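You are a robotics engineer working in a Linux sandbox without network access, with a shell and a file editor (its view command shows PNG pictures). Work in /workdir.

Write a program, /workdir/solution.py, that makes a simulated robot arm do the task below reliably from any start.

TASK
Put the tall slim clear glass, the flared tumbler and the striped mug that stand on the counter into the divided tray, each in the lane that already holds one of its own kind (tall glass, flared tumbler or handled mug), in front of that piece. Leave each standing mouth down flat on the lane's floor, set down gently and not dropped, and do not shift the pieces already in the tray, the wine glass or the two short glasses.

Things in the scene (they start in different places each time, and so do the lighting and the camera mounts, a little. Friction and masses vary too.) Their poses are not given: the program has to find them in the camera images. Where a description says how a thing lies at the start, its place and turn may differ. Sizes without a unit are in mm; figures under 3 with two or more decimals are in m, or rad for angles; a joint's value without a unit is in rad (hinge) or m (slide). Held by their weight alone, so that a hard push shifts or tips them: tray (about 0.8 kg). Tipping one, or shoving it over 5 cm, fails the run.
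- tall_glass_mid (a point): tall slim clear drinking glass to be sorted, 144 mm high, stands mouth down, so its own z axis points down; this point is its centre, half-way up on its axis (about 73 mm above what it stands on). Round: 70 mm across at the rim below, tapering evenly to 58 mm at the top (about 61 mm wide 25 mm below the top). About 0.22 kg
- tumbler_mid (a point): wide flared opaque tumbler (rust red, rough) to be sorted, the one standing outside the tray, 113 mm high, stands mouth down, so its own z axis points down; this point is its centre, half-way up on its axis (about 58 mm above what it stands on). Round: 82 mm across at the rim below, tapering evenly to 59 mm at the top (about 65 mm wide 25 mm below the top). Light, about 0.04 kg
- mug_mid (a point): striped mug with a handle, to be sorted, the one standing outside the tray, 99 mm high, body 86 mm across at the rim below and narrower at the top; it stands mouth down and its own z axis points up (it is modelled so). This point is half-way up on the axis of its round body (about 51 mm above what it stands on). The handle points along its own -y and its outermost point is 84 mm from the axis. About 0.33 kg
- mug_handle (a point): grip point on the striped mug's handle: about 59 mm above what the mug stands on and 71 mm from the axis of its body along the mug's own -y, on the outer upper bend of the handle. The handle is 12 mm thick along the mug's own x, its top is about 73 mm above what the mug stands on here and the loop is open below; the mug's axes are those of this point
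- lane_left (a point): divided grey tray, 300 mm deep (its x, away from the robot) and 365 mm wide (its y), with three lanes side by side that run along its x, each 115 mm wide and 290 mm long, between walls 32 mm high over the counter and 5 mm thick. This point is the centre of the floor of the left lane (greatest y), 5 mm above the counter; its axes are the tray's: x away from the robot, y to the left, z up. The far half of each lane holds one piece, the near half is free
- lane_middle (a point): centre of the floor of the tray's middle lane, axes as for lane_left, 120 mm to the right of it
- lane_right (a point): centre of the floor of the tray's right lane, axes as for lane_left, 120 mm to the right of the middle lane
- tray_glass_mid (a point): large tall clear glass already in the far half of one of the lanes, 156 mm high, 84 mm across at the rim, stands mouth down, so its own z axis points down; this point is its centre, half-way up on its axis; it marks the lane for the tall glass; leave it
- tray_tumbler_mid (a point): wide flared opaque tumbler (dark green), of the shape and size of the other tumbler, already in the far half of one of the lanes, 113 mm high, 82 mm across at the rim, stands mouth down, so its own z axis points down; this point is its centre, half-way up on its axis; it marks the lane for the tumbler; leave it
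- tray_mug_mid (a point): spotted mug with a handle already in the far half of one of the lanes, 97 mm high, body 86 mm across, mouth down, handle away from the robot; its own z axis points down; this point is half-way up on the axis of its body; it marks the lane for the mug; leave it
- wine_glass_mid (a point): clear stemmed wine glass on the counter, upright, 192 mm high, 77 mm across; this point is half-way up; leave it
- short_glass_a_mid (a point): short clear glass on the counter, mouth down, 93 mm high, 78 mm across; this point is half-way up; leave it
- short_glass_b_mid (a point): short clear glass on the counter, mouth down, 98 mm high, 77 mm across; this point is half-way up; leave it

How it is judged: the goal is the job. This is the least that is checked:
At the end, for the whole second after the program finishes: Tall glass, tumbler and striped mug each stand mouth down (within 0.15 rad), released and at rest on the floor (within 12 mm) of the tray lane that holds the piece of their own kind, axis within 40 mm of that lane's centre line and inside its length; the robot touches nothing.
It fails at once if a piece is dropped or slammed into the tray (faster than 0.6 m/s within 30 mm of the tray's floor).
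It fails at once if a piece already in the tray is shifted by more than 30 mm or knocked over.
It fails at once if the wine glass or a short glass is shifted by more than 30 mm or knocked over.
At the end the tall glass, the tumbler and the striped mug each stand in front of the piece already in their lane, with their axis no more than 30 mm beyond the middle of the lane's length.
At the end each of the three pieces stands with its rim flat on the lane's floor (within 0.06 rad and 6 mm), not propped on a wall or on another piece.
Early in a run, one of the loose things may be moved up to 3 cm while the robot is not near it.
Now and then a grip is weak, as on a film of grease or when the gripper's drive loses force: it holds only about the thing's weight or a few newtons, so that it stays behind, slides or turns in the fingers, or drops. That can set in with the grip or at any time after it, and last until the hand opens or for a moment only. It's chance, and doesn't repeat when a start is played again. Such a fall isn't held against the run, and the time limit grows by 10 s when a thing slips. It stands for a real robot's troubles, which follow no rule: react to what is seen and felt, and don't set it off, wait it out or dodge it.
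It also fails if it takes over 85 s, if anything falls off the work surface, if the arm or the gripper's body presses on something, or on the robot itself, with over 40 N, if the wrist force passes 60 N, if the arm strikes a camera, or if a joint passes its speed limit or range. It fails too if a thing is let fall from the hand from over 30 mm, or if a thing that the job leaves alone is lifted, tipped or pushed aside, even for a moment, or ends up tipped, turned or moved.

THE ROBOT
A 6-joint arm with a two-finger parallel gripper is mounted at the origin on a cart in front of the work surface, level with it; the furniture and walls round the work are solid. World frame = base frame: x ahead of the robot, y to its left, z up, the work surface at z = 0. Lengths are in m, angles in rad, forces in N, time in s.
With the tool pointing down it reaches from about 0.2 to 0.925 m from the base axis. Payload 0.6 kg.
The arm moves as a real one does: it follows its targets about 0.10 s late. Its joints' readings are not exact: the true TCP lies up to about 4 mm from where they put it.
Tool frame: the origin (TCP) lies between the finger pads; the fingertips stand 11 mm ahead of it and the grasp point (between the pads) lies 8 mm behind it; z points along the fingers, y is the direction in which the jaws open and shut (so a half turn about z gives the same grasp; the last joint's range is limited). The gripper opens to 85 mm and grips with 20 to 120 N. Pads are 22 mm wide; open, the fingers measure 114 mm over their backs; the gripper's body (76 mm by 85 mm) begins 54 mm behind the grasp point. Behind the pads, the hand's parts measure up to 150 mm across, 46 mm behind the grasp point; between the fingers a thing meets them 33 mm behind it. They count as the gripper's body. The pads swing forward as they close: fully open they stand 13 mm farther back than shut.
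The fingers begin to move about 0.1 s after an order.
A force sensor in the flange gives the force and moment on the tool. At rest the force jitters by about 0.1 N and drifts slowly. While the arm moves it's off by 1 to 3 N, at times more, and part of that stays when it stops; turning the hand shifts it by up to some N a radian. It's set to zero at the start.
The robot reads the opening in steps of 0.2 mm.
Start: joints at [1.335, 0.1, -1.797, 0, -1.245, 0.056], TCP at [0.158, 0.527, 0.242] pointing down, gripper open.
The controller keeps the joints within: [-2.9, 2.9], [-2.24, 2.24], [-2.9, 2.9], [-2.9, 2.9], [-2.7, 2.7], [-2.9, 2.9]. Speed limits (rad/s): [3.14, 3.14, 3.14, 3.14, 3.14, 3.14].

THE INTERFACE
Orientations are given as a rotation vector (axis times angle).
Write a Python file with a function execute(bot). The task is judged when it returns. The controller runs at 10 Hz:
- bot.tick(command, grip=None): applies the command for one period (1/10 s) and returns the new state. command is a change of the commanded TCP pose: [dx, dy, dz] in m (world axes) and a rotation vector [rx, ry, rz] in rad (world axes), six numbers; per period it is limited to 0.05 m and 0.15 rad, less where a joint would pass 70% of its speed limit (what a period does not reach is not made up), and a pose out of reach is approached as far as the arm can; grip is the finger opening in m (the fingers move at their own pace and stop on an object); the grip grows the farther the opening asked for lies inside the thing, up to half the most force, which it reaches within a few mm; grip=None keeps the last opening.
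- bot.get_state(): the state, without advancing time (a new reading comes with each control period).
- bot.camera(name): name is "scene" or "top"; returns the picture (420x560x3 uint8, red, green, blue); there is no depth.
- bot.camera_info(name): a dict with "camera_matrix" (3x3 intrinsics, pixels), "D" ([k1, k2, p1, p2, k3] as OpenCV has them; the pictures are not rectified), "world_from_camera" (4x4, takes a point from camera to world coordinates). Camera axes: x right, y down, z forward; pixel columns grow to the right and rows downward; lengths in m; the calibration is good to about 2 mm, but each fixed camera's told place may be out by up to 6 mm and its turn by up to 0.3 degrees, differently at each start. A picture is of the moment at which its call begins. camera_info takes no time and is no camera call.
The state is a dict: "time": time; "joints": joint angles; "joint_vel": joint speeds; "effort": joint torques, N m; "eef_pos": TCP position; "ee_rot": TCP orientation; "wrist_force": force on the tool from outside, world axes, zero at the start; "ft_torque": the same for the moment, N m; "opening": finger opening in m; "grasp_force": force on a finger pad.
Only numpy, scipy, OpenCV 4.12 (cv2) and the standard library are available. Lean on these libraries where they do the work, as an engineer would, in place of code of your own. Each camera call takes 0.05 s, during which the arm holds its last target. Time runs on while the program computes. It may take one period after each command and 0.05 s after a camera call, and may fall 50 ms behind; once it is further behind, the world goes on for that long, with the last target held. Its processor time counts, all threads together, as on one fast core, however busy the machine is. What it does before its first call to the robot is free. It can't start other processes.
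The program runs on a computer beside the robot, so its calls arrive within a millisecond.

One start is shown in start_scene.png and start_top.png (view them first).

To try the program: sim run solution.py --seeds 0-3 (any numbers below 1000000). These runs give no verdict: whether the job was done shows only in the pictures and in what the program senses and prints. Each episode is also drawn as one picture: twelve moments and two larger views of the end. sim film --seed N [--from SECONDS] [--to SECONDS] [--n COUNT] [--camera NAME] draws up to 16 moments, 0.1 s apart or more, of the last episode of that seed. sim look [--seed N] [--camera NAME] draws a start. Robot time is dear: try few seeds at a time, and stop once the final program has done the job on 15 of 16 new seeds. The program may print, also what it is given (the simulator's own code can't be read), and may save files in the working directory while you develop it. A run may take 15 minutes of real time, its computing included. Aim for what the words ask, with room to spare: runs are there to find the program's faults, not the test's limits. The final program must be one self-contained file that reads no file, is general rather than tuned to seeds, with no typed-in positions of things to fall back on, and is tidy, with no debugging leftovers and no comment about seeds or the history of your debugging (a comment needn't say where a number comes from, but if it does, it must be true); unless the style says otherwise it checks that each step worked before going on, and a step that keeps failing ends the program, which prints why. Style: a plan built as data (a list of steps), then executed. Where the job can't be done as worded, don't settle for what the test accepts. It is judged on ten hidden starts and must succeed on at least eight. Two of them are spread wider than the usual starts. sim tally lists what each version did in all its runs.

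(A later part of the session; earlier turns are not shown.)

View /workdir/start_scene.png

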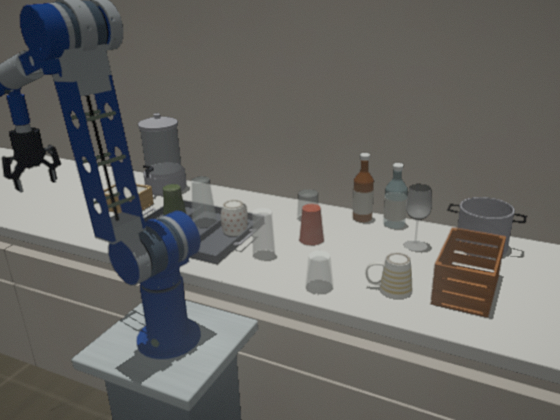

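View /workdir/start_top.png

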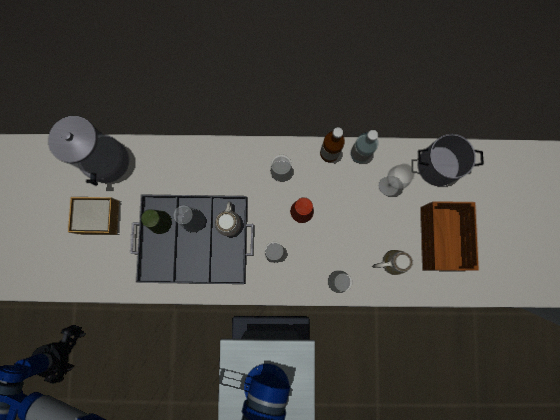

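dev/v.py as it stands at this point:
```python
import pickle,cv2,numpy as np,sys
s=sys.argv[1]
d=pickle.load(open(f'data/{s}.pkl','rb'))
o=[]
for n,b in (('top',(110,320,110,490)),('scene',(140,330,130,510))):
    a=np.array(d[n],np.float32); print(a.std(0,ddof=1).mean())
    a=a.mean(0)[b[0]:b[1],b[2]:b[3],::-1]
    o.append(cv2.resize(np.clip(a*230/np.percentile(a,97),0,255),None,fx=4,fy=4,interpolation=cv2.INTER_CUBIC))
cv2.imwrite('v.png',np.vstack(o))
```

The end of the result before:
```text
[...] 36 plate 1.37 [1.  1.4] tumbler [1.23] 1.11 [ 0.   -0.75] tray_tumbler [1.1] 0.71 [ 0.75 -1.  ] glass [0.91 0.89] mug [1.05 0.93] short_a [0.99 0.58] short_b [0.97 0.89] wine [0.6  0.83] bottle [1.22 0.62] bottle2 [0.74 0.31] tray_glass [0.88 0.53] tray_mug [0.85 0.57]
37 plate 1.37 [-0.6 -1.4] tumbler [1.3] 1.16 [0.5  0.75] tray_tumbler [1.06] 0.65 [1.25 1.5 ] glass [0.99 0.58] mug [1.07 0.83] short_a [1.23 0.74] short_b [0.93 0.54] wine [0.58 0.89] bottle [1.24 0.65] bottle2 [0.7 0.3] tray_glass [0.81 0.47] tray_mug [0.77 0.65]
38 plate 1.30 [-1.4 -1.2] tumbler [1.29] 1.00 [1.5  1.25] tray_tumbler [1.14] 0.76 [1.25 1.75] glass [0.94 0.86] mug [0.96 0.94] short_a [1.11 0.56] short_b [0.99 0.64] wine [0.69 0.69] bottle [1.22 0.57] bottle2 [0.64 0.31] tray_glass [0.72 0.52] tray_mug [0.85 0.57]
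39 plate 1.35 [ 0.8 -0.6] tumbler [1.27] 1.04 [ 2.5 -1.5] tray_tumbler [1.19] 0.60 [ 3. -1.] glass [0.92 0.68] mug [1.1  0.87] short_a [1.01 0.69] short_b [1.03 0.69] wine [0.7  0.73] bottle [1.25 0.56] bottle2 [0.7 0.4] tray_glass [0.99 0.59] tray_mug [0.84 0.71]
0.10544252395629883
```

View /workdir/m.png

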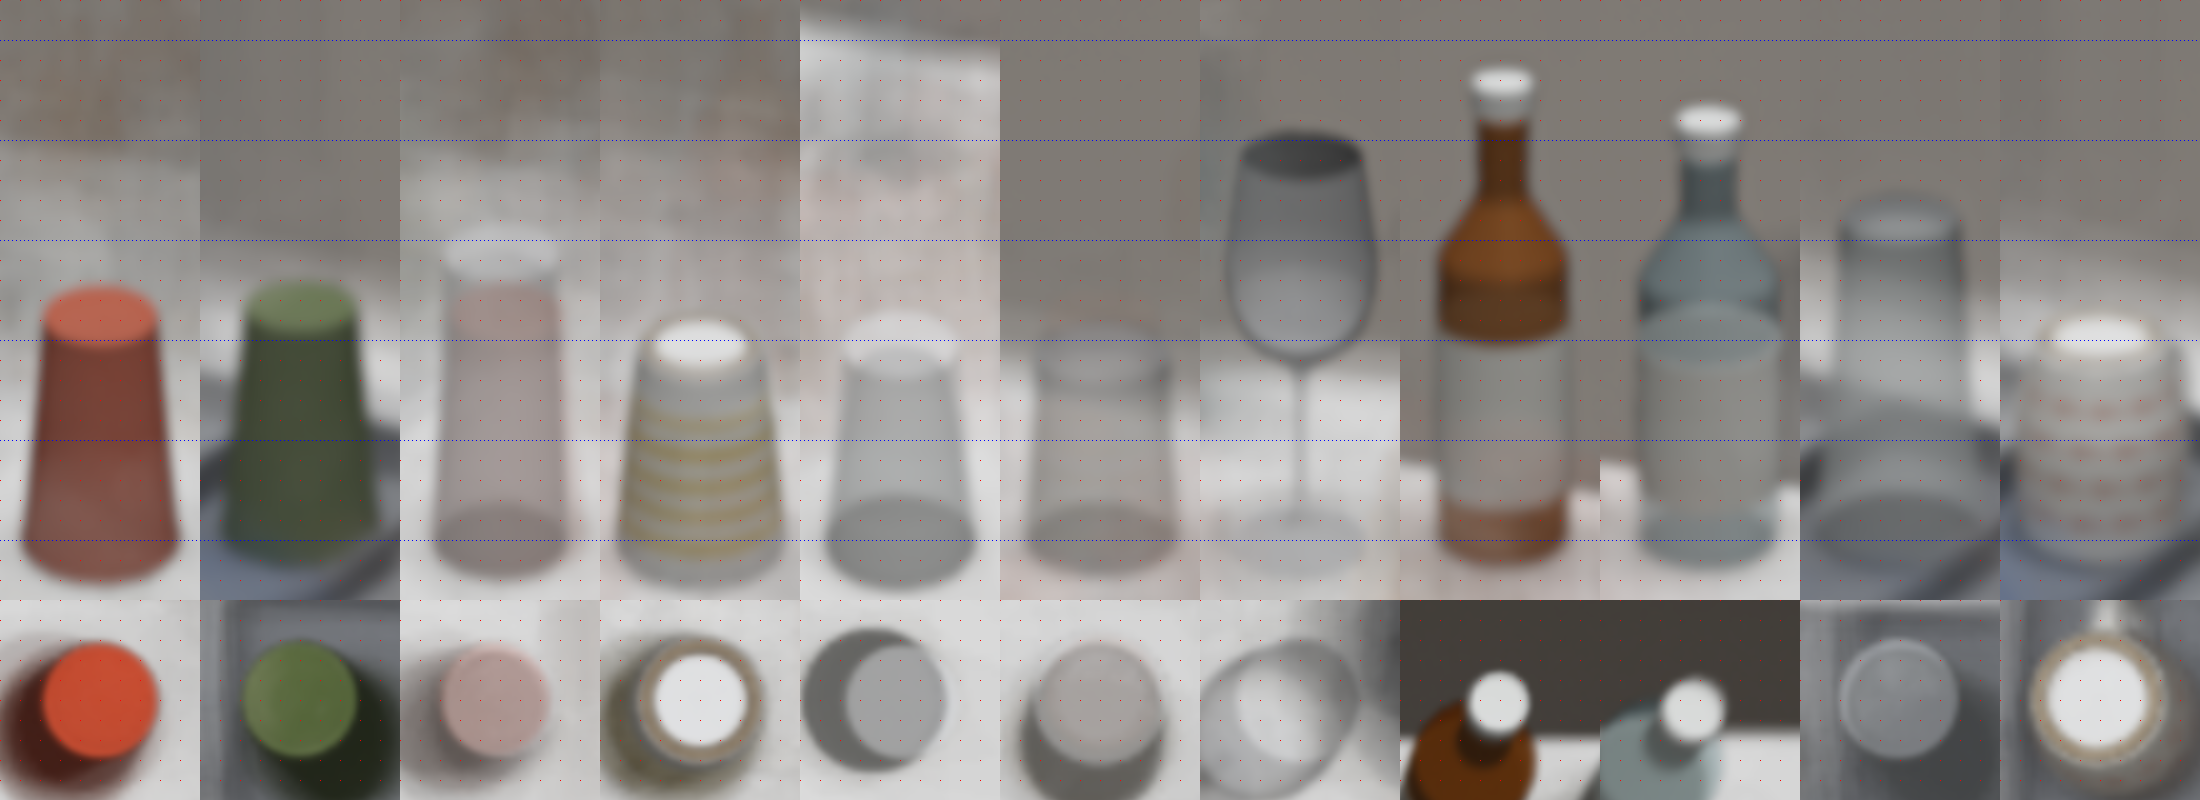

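```bash
cd /workdir; cat > dev/p1.py <<'E'
"""Sort the tall glass, the tumbler and the striped mug into the lanes of the tray.

Things are located by matching the outlines of their known shapes to the edges in
both pictures. The job is a list of steps, each of which checks its own result.
Lengths are in m, angles in rad, forces in N.
"""
import itertools
from dataclasses import dataclass, replace

import cv2
import numpy as np
from scipy import ndimage, sparse
from scipy.sparse.csgraph import dijkstra
from scipy.spatial.distance import cdist
from scipy.spatial.transform import Rotation


class StepFailed(Exception):
    """A step did not have the result it should have."""


# ------------------------------------------------------------------ shapes

@dataclass(frozen=True)
class Shape:
    """A solid of revolution: (height, radius) pairs, and the circles seen on its top."""
    profile: tuple
    rings: tuple

    @property
    def height(self):
        return self.profile[-1][0]

    @property
    def radius(self):
        return max(r for _, r in self.profile)

    def radius_at(self, z):
        return np.interp(z, *zip(*self.profile))

    def radius_above(self, z):
        return max([self.radius_at(z)] + [r for h, r in self.profile if h > z])


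TUMBLER = Shape(((0, .041), (.113, .0295)), (.029,))
SHAPES = {
    "tumbler": TUMBLER,
    "mug": Shape(((0, .043), (.099, .031)), (.023, .032)),
    "glass": Shape(((0, .035), (.144, .029)), (.028,)),
    "tray tumbler": TUMBLER,
    "tray mug": Shape(((0, .040), (.04, .043), (.08, .040), (.097, .031)), (.025, .034)),
    "tray glass": Shape(((0, .042), (.156, .030)), (.030,)),
    "short glass a": Shape(((0, .039), (.093, .029)), (.028,)),
    "short glass b": Shape(((0, .0385), (.098, .033)), (.031,)),
    "wine glass": Shape(((0, .034), (.006, .004), (.088, .004), (.1, .024), (.115, .035),
                         (.135, .0385), (.192, .031)), (.031,)),
    "brown bottle": Shape(((0, .033), (.14, .033), (.175, .013), (.229, .014)), (.015,)),
    "blue bottle": Shape(((0, .035), (.125, .035), (.165, .014), (.21, .015)), (.016,)),
}
PIECES = ("tumbler", "mug", "glass")
CLEAR_GLASSES = ("glass", "short glass a", "short glass b", "wine glass")

# Centre line of the mug's handle as (distance from the axis, height), and its half thickness.
HANDLE_LOOP = np.array([(.040, .076), (.048, .079), (.056, .078), (.064, .074), (.071, .067),
                        (.076, .059), (.079, .050), (.078, .041), (.074, .032), (.067, .025),
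                        (.059, .020), (.050, .017)])
HANDLE_RADIUS = .0055

TRAY_HALF = np.array([.150, .1825])
TRAY_FLOOR, TRAY_WALL = .005, .032
LANE_HALF = np.array([.145, .0575])
LANE_PITCH = .120
CRATE_HEIGHT = .135
# Edge of the plate that the arm is bolted to: the mark on which the top camera is aligned.
BASE_PLATE = ((-.08, .16, 0), (.15, .16, 0), (.15, -.16, 0), (-.08, -.16, 0))
SEARCH_X, SEARCH_Y = (.28, .88), (-.60, .60)


def unit(angle):
    return np.stack([np.cos(angle), np.sin(angle)], -1)


def turned(xy, angle):
    xy = np.asarray(xy)
    return xy[..., :1] * unit(angle) + xy[..., 1:] * unit(angle + np.pi / 2)


def wrapped(angle):
    return (angle + np.pi) % (2 * np.pi) - np.pi


def at_height(xy, z):
    xy = np.asarray(xy, float)
    return np.concatenate([xy, np.broadcast_to(z, xy.shape[:-1])[..., None]], -1)


def grid(*axes):
    return np.stack(np.meshgrid(*axes, indexing="ij"), -1)


def offsets(reach, step):
    ticks = np.arange(-reach, reach + step / 2, step)
    return grid(ticks, ticks).reshape(-1, 2)


def chopped(lines):
    """Straight 3D lines cut into short segments, as (starts, ends)."""
    runs = [np.linspace(a, b, 30) for a, b in lines]
    return np.concatenate([r[:-1] for r in runs]), np.concatenate([r[1:] for r in runs])


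@dataclass(frozen=True)
class Thing:
    shape: Shape
    xy: np.ndarray
    base: float = 0.0       # height of what it stands on
    score: float = 0.0      # how well its outline matched: about 1 if all of it is seen
    handle: float = None    # direction of the handle, if it has one


@dataclass(frozen=True)
class Tray:
    xy: np.ndarray
    yaw: float

    def to_world(self, local):
        return self.xy + turned(local, self.yaw)

    def to_local(self, xy):
        return turned(xy - self.xy, -self.yaw)

    def distance(self, xy):
        """Distance from the outer wall, negative inside."""
        return (np.abs(self.to_local(xy)) - TRAY_HALF).max(-1)

    def ground(self, xy):
        return TRAY_FLOOR if self.distance(xy) < 0 else 0.0


# -------------------------------------------------------------- perception

class Camera:
    """One fixed camera: its projection, and the edges in its latest picture."""
    EDGE_NOISE = .005

    def __init__(self, bot, name):
        self.bot, self.name = bot, name
        info = bot.camera_info(name)
        self.K, self.D = np.array(info["camera_matrix"]), np.array(info["D"])
        pose = np.array(info["world_from_camera"])
        self.R, self.centre = pose[:3, :3], pose[:3, 3]
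        self.shift = np.zeros(2)    # pixels; makes up for the error in the told pose

    def project(self, points):
        """OpenCV's camera model, without the costly Jacobian of cv2.projectPoints."""
        q = (points - self.centre) @ self.R
        x, y = q[..., 0] / q[..., 2], q[..., 1] / q[..., 2]
        k1, k2, p1, p2, k3 = self.D
        r2 = x * x + y * y
        gain = 1 + r2 * (k1 + r2 * (k2 + r2 * k3)) + 2 * (p1 * y + p2 * x)
        bent = np.stack([x * gain + p2 * r2, y * gain + p1 * r2], -1)
        return bent * np.diag(self.K)[:2] + self.K[:2, 2] + self.shift

    @staticmethod
    def sample(image, pixels):
        return cv2.remap(image, pixels.astype(np.float32), None, cv2.INTER_LINEAR)

    def colours(self, points):
        """Colours at a 2D array of world points, relative to the lit counter's."""
        return self.sample(self.rgb, self.project(points))

    def capture(self, frames=2):
        self.rgb = np.mean([self.bot.camera(self.name) for _ in range(frames)], 0, np.float32)
        spots = grid(np.linspace(*SEARCH_X, 30), np.linspace(*SEARCH_Y, 60))
        counter = self.colours(at_height(spots, 0.0)).reshape(-1, 3)
        brightness = counter.sum(1)
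        self.rgb /= np.median(counter[brightness >= np.percentile(brightness, 70)], 0)

        # Edges as doubled-angle vectors, scaled by the local contrast so that the faint
        # outline of a clear glass counts about as much as that of a shadow.
        smooth = cv2.GaussianBlur(np.sqrt(self.rgb + .02), (0, 0), .6)
        gx = cv2.Scharr(smooth, cv2.CV_32F, 1, 0, scale=1 / 32)
        gy = cv2.Scharr(smooth, cv2.CV_32F, 0, 1, scale=1 / 32)
        xx, yy, xy = (cv2.transform(v, np.full((1, 3), 1 / 3))
                      for v in (gx * gx, gy * gy, gx * gy))
        around = cv2.GaussianBlur(xx + yy, (0, 0), 1.5) + self.EDGE_NOISE ** 2
        scale = np.sqrt((xx + yy + 1e-9) * around)
        self.edges = cv2.merge([(xx - yy) / scale, 2 * xy / scale])

    def outline(self, thing):
        """The 3D segments that this camera sees as edges of a standing thing."""
        shape = thing.shape
        dx, dy = self.centre[:2] - thing.xy

        def horizon(z):
            """Cosine of the angle round the axis at which the wall turns out of sight."""
            r = shape.radius_at(z)
            slope = (shape.radius_at(z + 1e-4) - r) / 1e-4
            return (r + slope * (self.centre[2] - z)) / (np.hypot(dx, dy) + 1e-6)

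        def points(z, r, angle):
            spoke = np.asarray(r)[..., None] * unit(np.arctan2(dy, dx) + angle)
            return at_height(thing.xy + spoke, thing.base + z)

        ends = np.array([[-1.0], [1.0]])
        around = np.linspace(-np.pi, np.pi, 40, endpoint=False)
        arcs = around + ends * np.pi / len(around)
        parts = [points(shape.height, r, arcs) for r in shape.rings]
        parts.append(points(0.0, shape.radius_at(0), arcs[:, np.cos(around) > horizon(0.0)]))
        z = np.arange(.003, shape.height - .002, .006)
        z = z[np.abs(horizon(z)) < 1]
        spans, side = z + ends * .003, np.arccos(horizon(z))
        parts += [points(spans, shape.radius_at(spans), s) for s in (side, -side)]
        return np.concatenate(parts, 1)

    def handle_outline(self, mug, direction):
        """The edges of the mug's handle that are not in line with its body."""
        loop = at_height(mug.xy + HANDLE_LOOP[:, :1] * unit(direction),
                         mug.base + HANDLE_LOOP[:, 1])
        if self.name == "top":
            loop = loop[:7]
            across = at_height(unit(direction + np.pi / 2), 0.0)
        else:
            across = np.cross(np.gradient(loop, axis=0), loop - self.centre)
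            across /= np.linalg.norm(across, axis=1, keepdims=True)
        sides = [loop + s * HANDLE_RADIUS * across for s in (-1, 1)]
        segments = np.concatenate([(s[:-1], s[1:]) for s in sides], 1)
        body = cv2.convexHull(self.project(self.outline(mug)[0]).astype(np.float32))
        free = [cv2.pointPolygonTest(body, p, True) < -.5
                for p in self.project(segments.mean(0))]
        return segments[:, free]

    def support(self, segments, shifts):
        """Pixels of edge found along 3D segments for each pixel shift, and their length."""
        start, end = self.project(np.asarray(segments))
        if not len(start):
            return np.zeros(len(shifts)), 0.0
        du, dv = (end - start).T
        lengths = np.hypot(du, dv)
        expected = -unit(2 * np.arctan2(dv, du)) * lengths[:, None]
        found = self.sample(self.edges, (start + end) / 2 + shifts[:, None])
        return np.einsum("ijk,jk->i", found, expected.astype(np.float32)), lengths.sum()

    def match(self, segments, moves):
        """Share of the segments that lies on edges, for each small move over the counter."""
        middle = np.mean(segments, (0, 1))
        shifts = self.project(middle + at_height(moves, 0.0)) - self.project(middle)
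        return np.divide(*self.support(segments, shifts))

    def align(self, segments):
        """Correct the told pose so that edges of known place fall where they are seen."""
        for shifts in (offsets(7, .5), offsets(.5, .1)):
            scores = np.divide(*self.support(segments, shifts))
            self.shift = self.shift + shifts[scores.argmax()]
        if scores.max() < .35:
            raise StepFailed(f"the {self.name} camera could not be aligned")


def match(cameras, thing, moves):
    return np.mean([c.match(c.outline(thing), moves) for c in cameras], 0)


def refit(cameras, thing, reach):
    """The thing at the place within reach where its outline matches best."""
    for moves in (offsets(reach, .002), offsets(.0015, .0005)):
        scores = match(cameras, thing, moves)
        thing = replace(thing, xy=thing.xy + moves[scores.argmax()], score=scores.max())
    return thing


def is_red(rgb):
    r, g, b = np.moveaxis(rgb, -1, 0)
    return (r > 1.7 * g) & (g - b < .25 * (r - b))


def is_green(rgb):
    r, g, b = np.moveaxis(rgb, -1, 0)
    return (g > 1.05 * r) & (g > 1.25 * b)


def is_wood(rgb):
    r, g, b = np.moveaxis(rgb, -1, 0)
    return (r > 1.2 * g) & (r > 1.5 * b) & ~is_red(rgb)


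class World:
    """What is known about the counter, and the means of finding it out."""
    MIN_SCORE = .45

    def __init__(self, bot):
        self.top, self.side = Camera(bot, "top"), Camera(bot, "scene")
        self.cameras = (self.top, self.side)
        self.tray = None
        self.things = {}
        self.crate = np.zeros((0, 2))   # points on the outline of the wooden boxes

    def capture(self):
        for camera in self.cameras:
            camera.capture()

    def survey(self):
        """Find everything, the most distinct things first."""
        self.capture()
        self.top.align(chopped(zip(BASE_PLATE, BASE_PLATE[1:])))
        self.things = things = {}
        self.find_tray()
        self.find_crate()
        things["tumbler"] = self.search("tumbler", [self.top], is_red)[0]
        self.find_lane_markers()
        self.side.align(np.concatenate(
            [self.side.outline(things[n]) for n in ("tumbler", "tray tumbler", "tray mug")], 1))
        for name in ("brown bottle", "blue bottle", "mug"):
            things[name] = self.search(name, self.cameras)[0]
        self.find_handle()
        self.find_clear_glasses()

    def find_tray(self):
        """Start from the darkest patch of the tray's size, then fit its outer edge."""
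        step = .01
        spots = grid(np.arange(*SEARCH_X, step), np.arange(*SEARCH_Y, step))
        rgb = self.top.colours(at_height(spots, TRAY_WALL))
        darkness = np.clip(.85 - rgb.mean(-1), 0, .3) * ~is_wood(rgb)
        darkness = ndimage.uniform_filter(darkness, (2 * TRAY_HALF / step).astype(int),
                                          mode="constant")
        self.tray = Tray(spots.reshape(-1, 2)[darkness.argmax()], 0.0)
        self.tray = self.fit_tray(.06, .003, .6, .02)[1]
        self.refit_tray()

    def fit_tray(self, reach, step, turn, turn_step):
        moves, fits = offsets(reach, step), []
        for yaw in self.tray.yaw + np.arange(-turn, turn + turn_step / 2, turn_step):
            corners = self.tray.xy + turned(TRAY_HALF * [(1, 1), (-1, 1), (-1, -1), (1, -1)], yaw)
            lines = []
            for side in np.stack([corners, np.roll(corners, 1, 0)], 1):
                middle = side.mean(0)
                foot_seen = (middle - self.tray.xy) @ (self.top.centre[:2] - middle) > 0
                lines.append(at_height(side, 0.0 if foot_seen else TRAY_WALL))
            scores = self.top.match(chopped(lines), moves)
            fits.append((scores.max(), Tray(self.tray.xy + moves[scores.argmax()], yaw)))
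        return max(fits, key=lambda fit: fit[0])

    def refit_tray(self):
        self.tray = self.fit_tray(.033, .003, .06, .02)[1]
        score, self.tray = self.fit_tray(.003, .0005, .02, .004)
        self.tray_score = score
        if score < self.MIN_SCORE:
            raise StepFailed("the tray is not to be seen")

    def find_crate(self):
        spots = grid(np.arange(*SEARCH_X, .004), np.arange(-.7, .7, .004))
        wood = is_wood(self.top.colours(at_height(spots, 0.0))).astype(np.uint8)
        wood = cv2.morphologyEx(wood, cv2.MORPH_CLOSE, np.ones((3, 3)))
        wood = cv2.morphologyEx(wood, cv2.MORPH_OPEN, np.ones((21, 21)))
        outlines = cv2.findContours(wood, cv2.RETR_EXTERNAL, cv2.CHAIN_APPROX_NONE)[0]
        if outlines:
            columns, rows = np.concatenate(outlines)[::4, 0].T
            self.crate = spots[rows, columns]

    def find_lane_markers(self):
        """Find the three pieces in the far half of the tray, one to a lane."""
        fits = {}
        for kind, lane in itertools.product(PIECES, (-1, 0, 1)):
            guess = self.tray.to_world((LANE_HALF[0] / 2, lane * LANE_PITCH))
            thing = refit([self.top], Thing(SHAPES["tray " + kind], guess, TRAY_FLOOR), .044)
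            rgb = self.top_colours(thing.shape, thing.xy + offsets(.012, .004))
            looks = {"tumbler": is_green(rgb).mean(), "mug": rgb.mean(), "glass": 0.0}[kind]
            fits[kind, lane] = (thing.score + looks, thing)
        lanes = max(itertools.permutations((-1, 0, 1)),
                    key=lambda order: sum(fits[key][0] for key in zip(PIECES, order)))
        for kind, lane in zip(PIECES, lanes):
            self.things["tray " + kind] = thing = fits[kind, lane][1]
            if thing.score < self.MIN_SCORE:
                raise StepFailed(f"the {kind} in the tray is not to be seen")
        self.things["tray mug"] = replace(self.things["tray mug"], handle=self.tray.yaw)

    def top_colours(self, shape, spots):
        return self.top.colours(at_height(spots[None], shape.height))[0]

    def search(self, name, cameras, colour=None, count=1):
        """The best places for a thing among those that no other known thing takes up."""
        shape, moves, tile = SHAPES[name], offsets(.048, .004), .1
        spots, scores = [], []
        for centre in itertools.product(np.arange(SEARCH_X[0] + tile / 2, SEARCH_X[1], tile),
                                        np.arange(SEARCH_Y[0] + tile / 2, SEARCH_Y[1], tile)):
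            spots.append(centre + moves)
            scores.append(match(cameras, Thing(shape, np.array(centre)), moves))
            if colour:
                scores[-1] *= colour(self.top_colours(shape, spots[-1]))
        spots, scores = np.concatenate(spots), np.concatenate(scores)
        if name not in self.things:
            scores[self.tray.distance(spots) < .02] = 0
        for other in self.others(name):
            taken = shape.radius + other.shape.radius - .012
            scores[np.linalg.norm(spots - other.xy, axis=1) < taken] = 0
        found = []
        for _ in range(count + 2):
            xy = spots[scores.argmax()]
            if scores.max() > 0:
                found.append(refit(cameras, Thing(shape, xy, self.tray.ground(xy)), .004))
            scores[np.linalg.norm(spots - xy, axis=1) < .02] = 0
        if not found:
            raise StepFailed(f"the {name} is not to be seen")
        return sorted(found, key=lambda thing: -thing.score)[:count]

    def find_clear_glasses(self):
        """The clear glasses look alike, so choose the places that suit all four best."""
        def total(things):
            apart = all(np.linalg.norm(a.xy - b.xy) > .06
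                        for a, b in itertools.combinations(things, 2))
            return apart * sum(thing.score for thing in things)

        options = [self.search(name, self.cameras, count=4) for name in CLEAR_GLASSES]
        self.things.update(zip(CLEAR_GLASSES, max(itertools.product(*options), key=total)))

    def find_handle(self):
        mug = self.things["mug"]
        directions = np.linspace(-np.pi, np.pi, 120, endpoint=False)
        scores = [sum(weight * c.support(c.handle_outline(mug, d), np.zeros((1, 2)))[0][0]
                      for c, weight in zip(self.cameras, (2, 1))) for d in directions]
        self.hs = np.array(scores)
        self.things["mug"] = replace(mug, handle=directions[np.argmax(scores)])

    def others(self, name):
        return [thing for other, thing in self.things.items() if other != name]
E
cat > dev/t1.py <<'E'
import sys;sys.path[:0]=['dev','.']
import importlib,pickle,time,numpy as np,cv2,glob
S=importlib.import_module(sys.argv[1])
class B:
    def __init__(s,d):s.d=d;s.i=0
    def camera(s,n):s.i+=1;return s.d[n][s.i%len(s.d[n])]
    def camera_info(s,n):return s.d[n+'_info']
    def get_state(s):return s.d['state']
def draw(w):
    o=[]
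    for c,b in zip(w.cameras,((125,305,115,445),(150,310,140,470))):
        im=cv2.resize(np.clip(c.rgb*215,0,255).astype(np.uint8)[b[0]:b[1],b[2]:b[3],::-1],None,fx=2,fy=2,interpolation=cv2.INTER_CUBIC)
        f=lambda P:np.round((c.project(P)-(b[2],b[0])+.5)*2-.5).astype(int)
        for n,t in w.things.items():
            col={'glass':(255,0,0),'mug':(0,160,0),'tumbler':(0,255,255)}.get(n.replace('tray ',''),(255,0,255))
            for p in f(c.outline(t)[0][::3]):cv2.circle(im,tuple(map(int,p)),1,col,-1)
            if n=='mug':
                p=f(S.at_height(t.xy+.092*S.unit(t.handle),.055));cv2.circle(im,tuple(map(int,p)),3,(0,0,255),-1)
        if c is w.top:
            for p in f(S.at_height(np.vstack([w.crate,w.tray.to_world(S.TRAY_HALF*[(1,1),(-1,1),(1,-1),(-1,-1)])]),np.r_[np.zeros(len(w.crate)),[.032]*4])):cv2.circle(im,tuple(map(int,p)),2,(0,255,0),-1)
        o.append(im)
    return o
if __name__=='__main__':
  ims=[]
  for s in range(40):
    w=S.World(B(pickle.load(open(f'data/{s}.pkl','rb'))));t=time.process_time();w.survey();t=time.process_time()-t
    i=w.hs.argmax();h=np.roll(w.hs,-i)
    alt=[w.search(n,w.cameras,count=2)[1].score for n in('glass','wine glass')]
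    T=dict(w.things)
    for n in S.CLEAR_GLASSES+('mug',):del w.things[n]
    alt.append(w.search('mug',w.cameras,count=2)[1].score);w.things=T
    print(s,f'{t:.1f}s tray {w.tray_score:.2f} {w.tray.yaw:.2f}',' '.join(f'{n[:2]}{n[-1]} {t.score:.2f}' for n,t in w.things.items()),f'h {h[0]:.0f}/{h[8:-8].max():.0f}',np.round(alt,2),[int(w.tray.to_local(w.things['tray '+k].xy)[0]*1000) for k in S.PIECES])
    ims.append(draw(w)[0])
  for k in(0,1):cv2.imwrite(f'm{k}.png',cv2.resize(np.vstack([np.hstack(ims[i:i+4]) for i in range(20*k,20*k+20,4)]),None,fx=.75,fy=.75,interpolation=cv2.INTER_AREA))
E
python3 dev/t1.py p1
```

View /workdir/m0.png

View /workdir/m1.png

```text
0 1.8s tray 1.29 -0.10 tur 1.28 trr 1.05 trg 0.88 trs 0.95 bre 0.94 ble 0.77 mug 0.83 gls 0.83 sha 0.95 shb 0.54 wis 0.63 h 36/6 [0.44 0.2  0.64] [78, 61, 74]
1 1.8s tray 1.23 0.09 tur 1.30 trr 1.24 trg 0.87 trs 0.99 bre 1.05 ble 0.90 mug 0.93 gls 0.65 sha 0.76 shb 0.82 wis 0.72 h 58/10 [0.46 0.27 0.58] [36, 58, 72]
2 1.8s tray 1.15 -0.08 tur 1.26 trr 1.01 trg 0.87 trs 0.96 bre 1.05 ble 0.76 mug 0.85 gls 0.85 sha 0.88 shb 0.75 wis 0.65 h 45/15 [0.43 0.25 0.64] [72, 58, 33]
3 1.9s tray 1.26 0.02 tur 1.32 trr 1.18 trg 0.97 trs 1.06 bre 0.98 ble 0.91 mug 1.07 gls 0.90 sha 0.94 shb 0.83 wis 0.65 h 54/13 [0.39 0.41 0.6 ] [85, 50, 73]
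4 1.9s tray 1.28 -0.09 tur 1.30 trr 1.16 trg 0.92 trs 0.87 bre 1.06 ble 0.95 mug 1.02 gls 0.92 sha 0.94 shb 1.01 wis 0.67 h 25/18 [0.4  0.26 0.63] [73, 60, 76]
5 1.9s tray 1.22 -0.05 tur 1.30 trr 1.15 trg 1.01 trs 0.91 bre 1.00 ble 0.89 mug 0.98 gls 0.88 sha 0.88 shb 0.69 wis 0.66 h 26/6 [0.39 0.35 0.62] [68, 55, 68]
6 2.0s tray 1.31 -0.02 tur 1.32 trr 1.18 trg 0.94 trs 0.71 bre 1.04 ble 0.96 mug 1.11 gls 0.99 sha 0.91 shb 0.96 wis 0.84 h 18/16 [0.6  0.3  0.71] [77, 64, 76]
7 1.9s tray 1.28 -0.05 tur 1.32 trr 1.15 trg 0.95 trs 1.04 bre 0.96 ble 0.92 mug 0.95 gls 0.80 sha 0.94 shb 0.83 wis 0.70 h 41/35 [0.38 0.32 0.56] [76, 53, 71]
8 1.9s tray 1.32 0.06 tur 1.33 trr 1.22 trg 0.93 trs 0.93 bre 0.98 ble 0.93 mug 0.90 gls 0.93 sha 0.98 shb 0.79 wis 0.67 h 71/6 [0.42 0.34 0.6 ] [56, 62, 70]
9 1.9s tray 1.21 0.05 tur 1.30 trr 1.22 trg 0.88 trs 0.80 bre 1.07 ble 0.87 mug 0.94 gls 0.83 sha 0.89 shb 0.71 wis 0.88 h 14/12 [0.45 0.29 0.62] [70, 53, 75]
10 1.9s tray 1.28 -0.07 tur 1.30 trr 1.19 trg 0.90 trs 1.15 bre 1.07 ble 0.97 mug 0.93 gls 0.85 sha 0.81 shb 0.78 wis 0.74 h 50/14 [0.42 0.24 0.55] [55, 57, 39]
11 1.9s tray 1.27 -0.09 tur 1.26 trr 1.13 trg 0.87 trs 1.08 bre 0.99 ble 0.97 mug 0.96 gls 0.89 sha 0.90 shb 0.86 wis 0.61 h 32/23 [0.44 0.33 0.61] [70, 63, 88]
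12 1.9s tray 1.31 -0.07 tur 1.30 trr 1.16 trg 1.00 trs 0.84 bre 0.99 ble 0.87 mug 1.04 gls 0.93 sha 0.93 shb 0.95 wis 0.75 h 72/9 [0.51 0.34 0.64] [68, 60, 55]
13 1.9s tray 1.32 -0.05 tur 1.32 trr 1.25 trg 0.94 trs 0.84 bre 1.02 ble 0.86 mug 0.89 gls 0.80 sha 0.95 shb 0.68 wis 0.70 h 53/9 [0.41 0.32 0.56] [41, 51, 63]
14 2.0s tray 1.30 0.08 tur 1.28 trr 1.22 trg 0.85 trs 1.18 bre 1.01 ble 1.00 mug 0.78 gls 0.76 sha 0.87 shb 0.71 wis 0.68 h 56/19 [0.41 0.21 0.6 ] [74, 57, 58]
15 1.9s tray 1.32 -0.09 tur 1.29 trr 1.09 trg 0.96 trs 0.85 bre 1.02 ble 0.91 mug 1.03 gls 0.92 sha 0.90 shb 0.86 wis 0.77 h 18/12 [0.43 0.42 0.6 ] [74, 59, 73]
16 1.9s tray 1.23 -0.03 tur 1.30 trr 1.20 trg 0.95 trs 0.93 bre 1.06 ble 0.92 mug 1.02 gls 1.02 sha 0.91 shb 0.83 wis 0.72 h 19/17 [0.4  0.41 0.56] [70, 52, 85]
17 1.9s tray 1.28 -0.03 tur 1.26 trr 1.09 trg 0.84 trs 0.98 bre 1.08 ble 0.93 mug 0.97 gls 0.88 sha 0.83 shb 0.93 wis 0.81 h 47/14 [0.53 0.3  0.64] [72, 61, 70]
18 1.9s tray 1.23 -0.09 tur 1.31 trr 1.06 trg 0.92 trs 0.99 bre 0.98 ble 0.91 mug 1.02 gls 0.83 sha 0.91 shb 0.79 wis 0.70 h 77/33 [0.41 0.26 0.61] [40, 56, 79]
19 1.8s tray 1.28 -0.09 tur 1.31 trr 1.21 trg 0.99 trs 1.02 bre 1.07 ble 0.99 mug 1.01 gls 0.94 sha 0.94 shb 0.71 wis 0.74 h 32/12 [0.47 0.31 0.6 ] [42, 53, 42]
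20 2.0s tray 1.11 0.01 tur 1.24 trr 0.93 trg 0.99 trs 1.09 bre 0.89 ble 0.81 mug 0.76 gls 0.78 sha 0.67 shb 0.69 wis 0.47 h 22/22 [0.4  0.24 0.49] [66, 54, 71]
21 1.9s tray 1.25 -0.08 tur 1.30 trr 1.15 trg 0.90 trs 0.99 bre 0.99 ble 0.90 mug 1.04 gls 0.93 sha 0.84 shb 0.98 wis 0.62 h 35/11 [0.43 0.27 0.65] [76, 59, 53]
22 1.9s tray 1.33 0.02 tur 1.32 trr 1.07 trg 0.96 trs 0.88 bre 0.95 ble 0.91 mug 1.02 gls 1.00 sha 0.90 shb 0.89 wis 0.74 h 66/10 [0.42 0.27 0.61] [37, 56, 39]
23 1.9s tray 1.22 -0.08 tur 1.25 trr 1.16 trg 0.77 trs 0.93 bre 1.04 ble 0.90 mug 0.89 gls 0.77 sha 0.77 shb 0.66 wis 0.44 h 40/14 [0.41 0.31 0.54] [77, 62, 68]
24 1.9s tray 1.26 0.00 tur 1.31 trr 1.16 trg 0.92 trs 0.87 bre 1.02 ble 0.92 mug 1.03 gls 0.92 sha 0.89 shb 0.78 wis 0.81 h 52/18 [0.38 0.31 0.56] [78, 63, 52]
25 1.9s tray 1.18 -0.02 tur 1.28 trr 1.12 trg 0.83 trs 0.85 bre 1.05 ble 0.93 mug 0.93 gls 0.69 sha 0.79 shb 0.67 wis 0.54 h 39/17 [0.44 0.3  0.53] [71, 51, 69]
26 1.9s tray 1.28 0.04 tur 1.28 trr 1.07 trg 0.98 trs 1.04 bre 1.06 ble 0.90 mug 1.00 gls 0.79 sha 0.83 shb 0.81 wis 0.76 h 65/11 [0.41 0.27 0.55] [76, 56, 79]
27 1.8s tray 1.27 -0.03 tur 1.26 trr 1.18 trg 0.98 trs 0.81 bre 0.99 ble 0.89 mug 1.00 gls 0.91 sha 0.93 shb 0.83 wis 0.74 h 51/11 [0.41 0.37 0.56] [43, 56, 80]
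28 2.0s tray 1.22 -0.09 tur 1.31 trr 1.19 trg 0.94 trs 0.84 bre 1.05 ble 0.91 mug 0.79 gls 0.69 sha 0.91 shb 0.56 wis 0.73 h 42/36 [0.4  0.35 0.55] [63, 51, 79]
29 2.1s tray 1.25 -0.04 tur 1.30 trr 1.09 trg 0.94 trs 1.16 bre 0.96 ble 0.94 mug 0.90 gls 1.04 sha 0.99 shb 0.96 wis 0.62 h 27/19 [0.43 0.25 0.64] [39, 50, 64]
30 2.0s tray 1.17 0.02 tur 1.20 trr 1.05 trg 0.78 trs 0.85 bre 0.97 ble 0.95 mug 0.88 gls 0.74 sha 0.76 shb 0.48 wis 0.70 h 29/22 [0.41 0.25 0.47] [73, 61, 64]
31 2.0s tray 1.20 -0.00 tur 1.28 trr 1.19 trg 0.87 trs 0.85 bre 1.06 ble 0.93 mug 0.92 gls 0.89 sha 0.86 shb 0.79 wis 0.72 h 64/7 [0.44 0.27 0.58] [63, 62, 89]
32 1.9s tray 1.28 -0.04 tur 1.31 trr 1.15 trg 0.93 trs 0.91 bre 1.08 ble 0.94 mug 1.08 gls 0.91 sha 0.94 shb 0.90 wis 0.66 h 36/14 [0.41 0.29 0.55] [75, 59, 77]
33 2.0s tray 1.23 -0.05 tur 1.30 trr 1.19 trg 0.77 trs 0.98 bre 1.07 ble 0.93 mug 0.95 gls 0.72 sha 0.83 shb 0.91 wis 0.66 h 66/14 [0.38 0.26 0.61] [69, 57, 68]
34 2.0s tray 1.28 0.03 tur 1.31 trr 1.13 trg 0.93 trs 1.01 bre 1.09 ble 0.92 mug 1.11 gls 0.64 sha 0.88 shb 0.70 wis 0.75 h 55/12 [0.47 0.22 0.57] [74, 59, 80]
35 2.0s tray 1.24 0.09 tur 1.28 trr 1.07 trg 0.89 trs 0.64 bre 1.06 ble 0.87 mug 0.98 gls 1.03 sha 0.86 shb 0.92 wis 0.76 h 51/10 [0.44 0.25 0.64] [67, 61, 65]
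36 2.0s tray 1.26 -0.02 tur 1.25 trr 1.12 trg 0.92 trs 0.95 bre 1.06 ble 0.91 mug 1.02 gls 0.96 sha 0.85 shb 1.01 wis 0.76 h 66/8 [0.43 0.24 0.7 ] [77, 56, 78]
37 1.9s tray 1.32 0.04 tur 1.32 trr 1.08 trg 0.85 trs 0.81 bre 1.06 ble 0.82 mug 0.99 gls 0.83 sha 1.02 shb 0.80 wis 0.76 h 56/9 [0.42 0.24 0.6 ] [66, 54, 70]
38 1.9s tray 1.26 0.03 tur 1.31 trr 1.15 trg 0.94 trs 0.69 bre 1.00 ble 0.84 mug 0.97 gls 0.89 sha 0.84 shb 0.91 wis 0.74 h 26/8 [0.46 0.34 0.63] [76, 55, 78]
39 1.9s tray 1.31 -0.04 tur 1.27 trr 1.21 trg 0.88 trs 0.97 bre 1.04 ble 0.93 mug 1.01 gls 0.82 sha 0.89 shb 0.87 wis 0.79 h 61/11 [0.42 0.27 0.65] [70, 57, 67]
```

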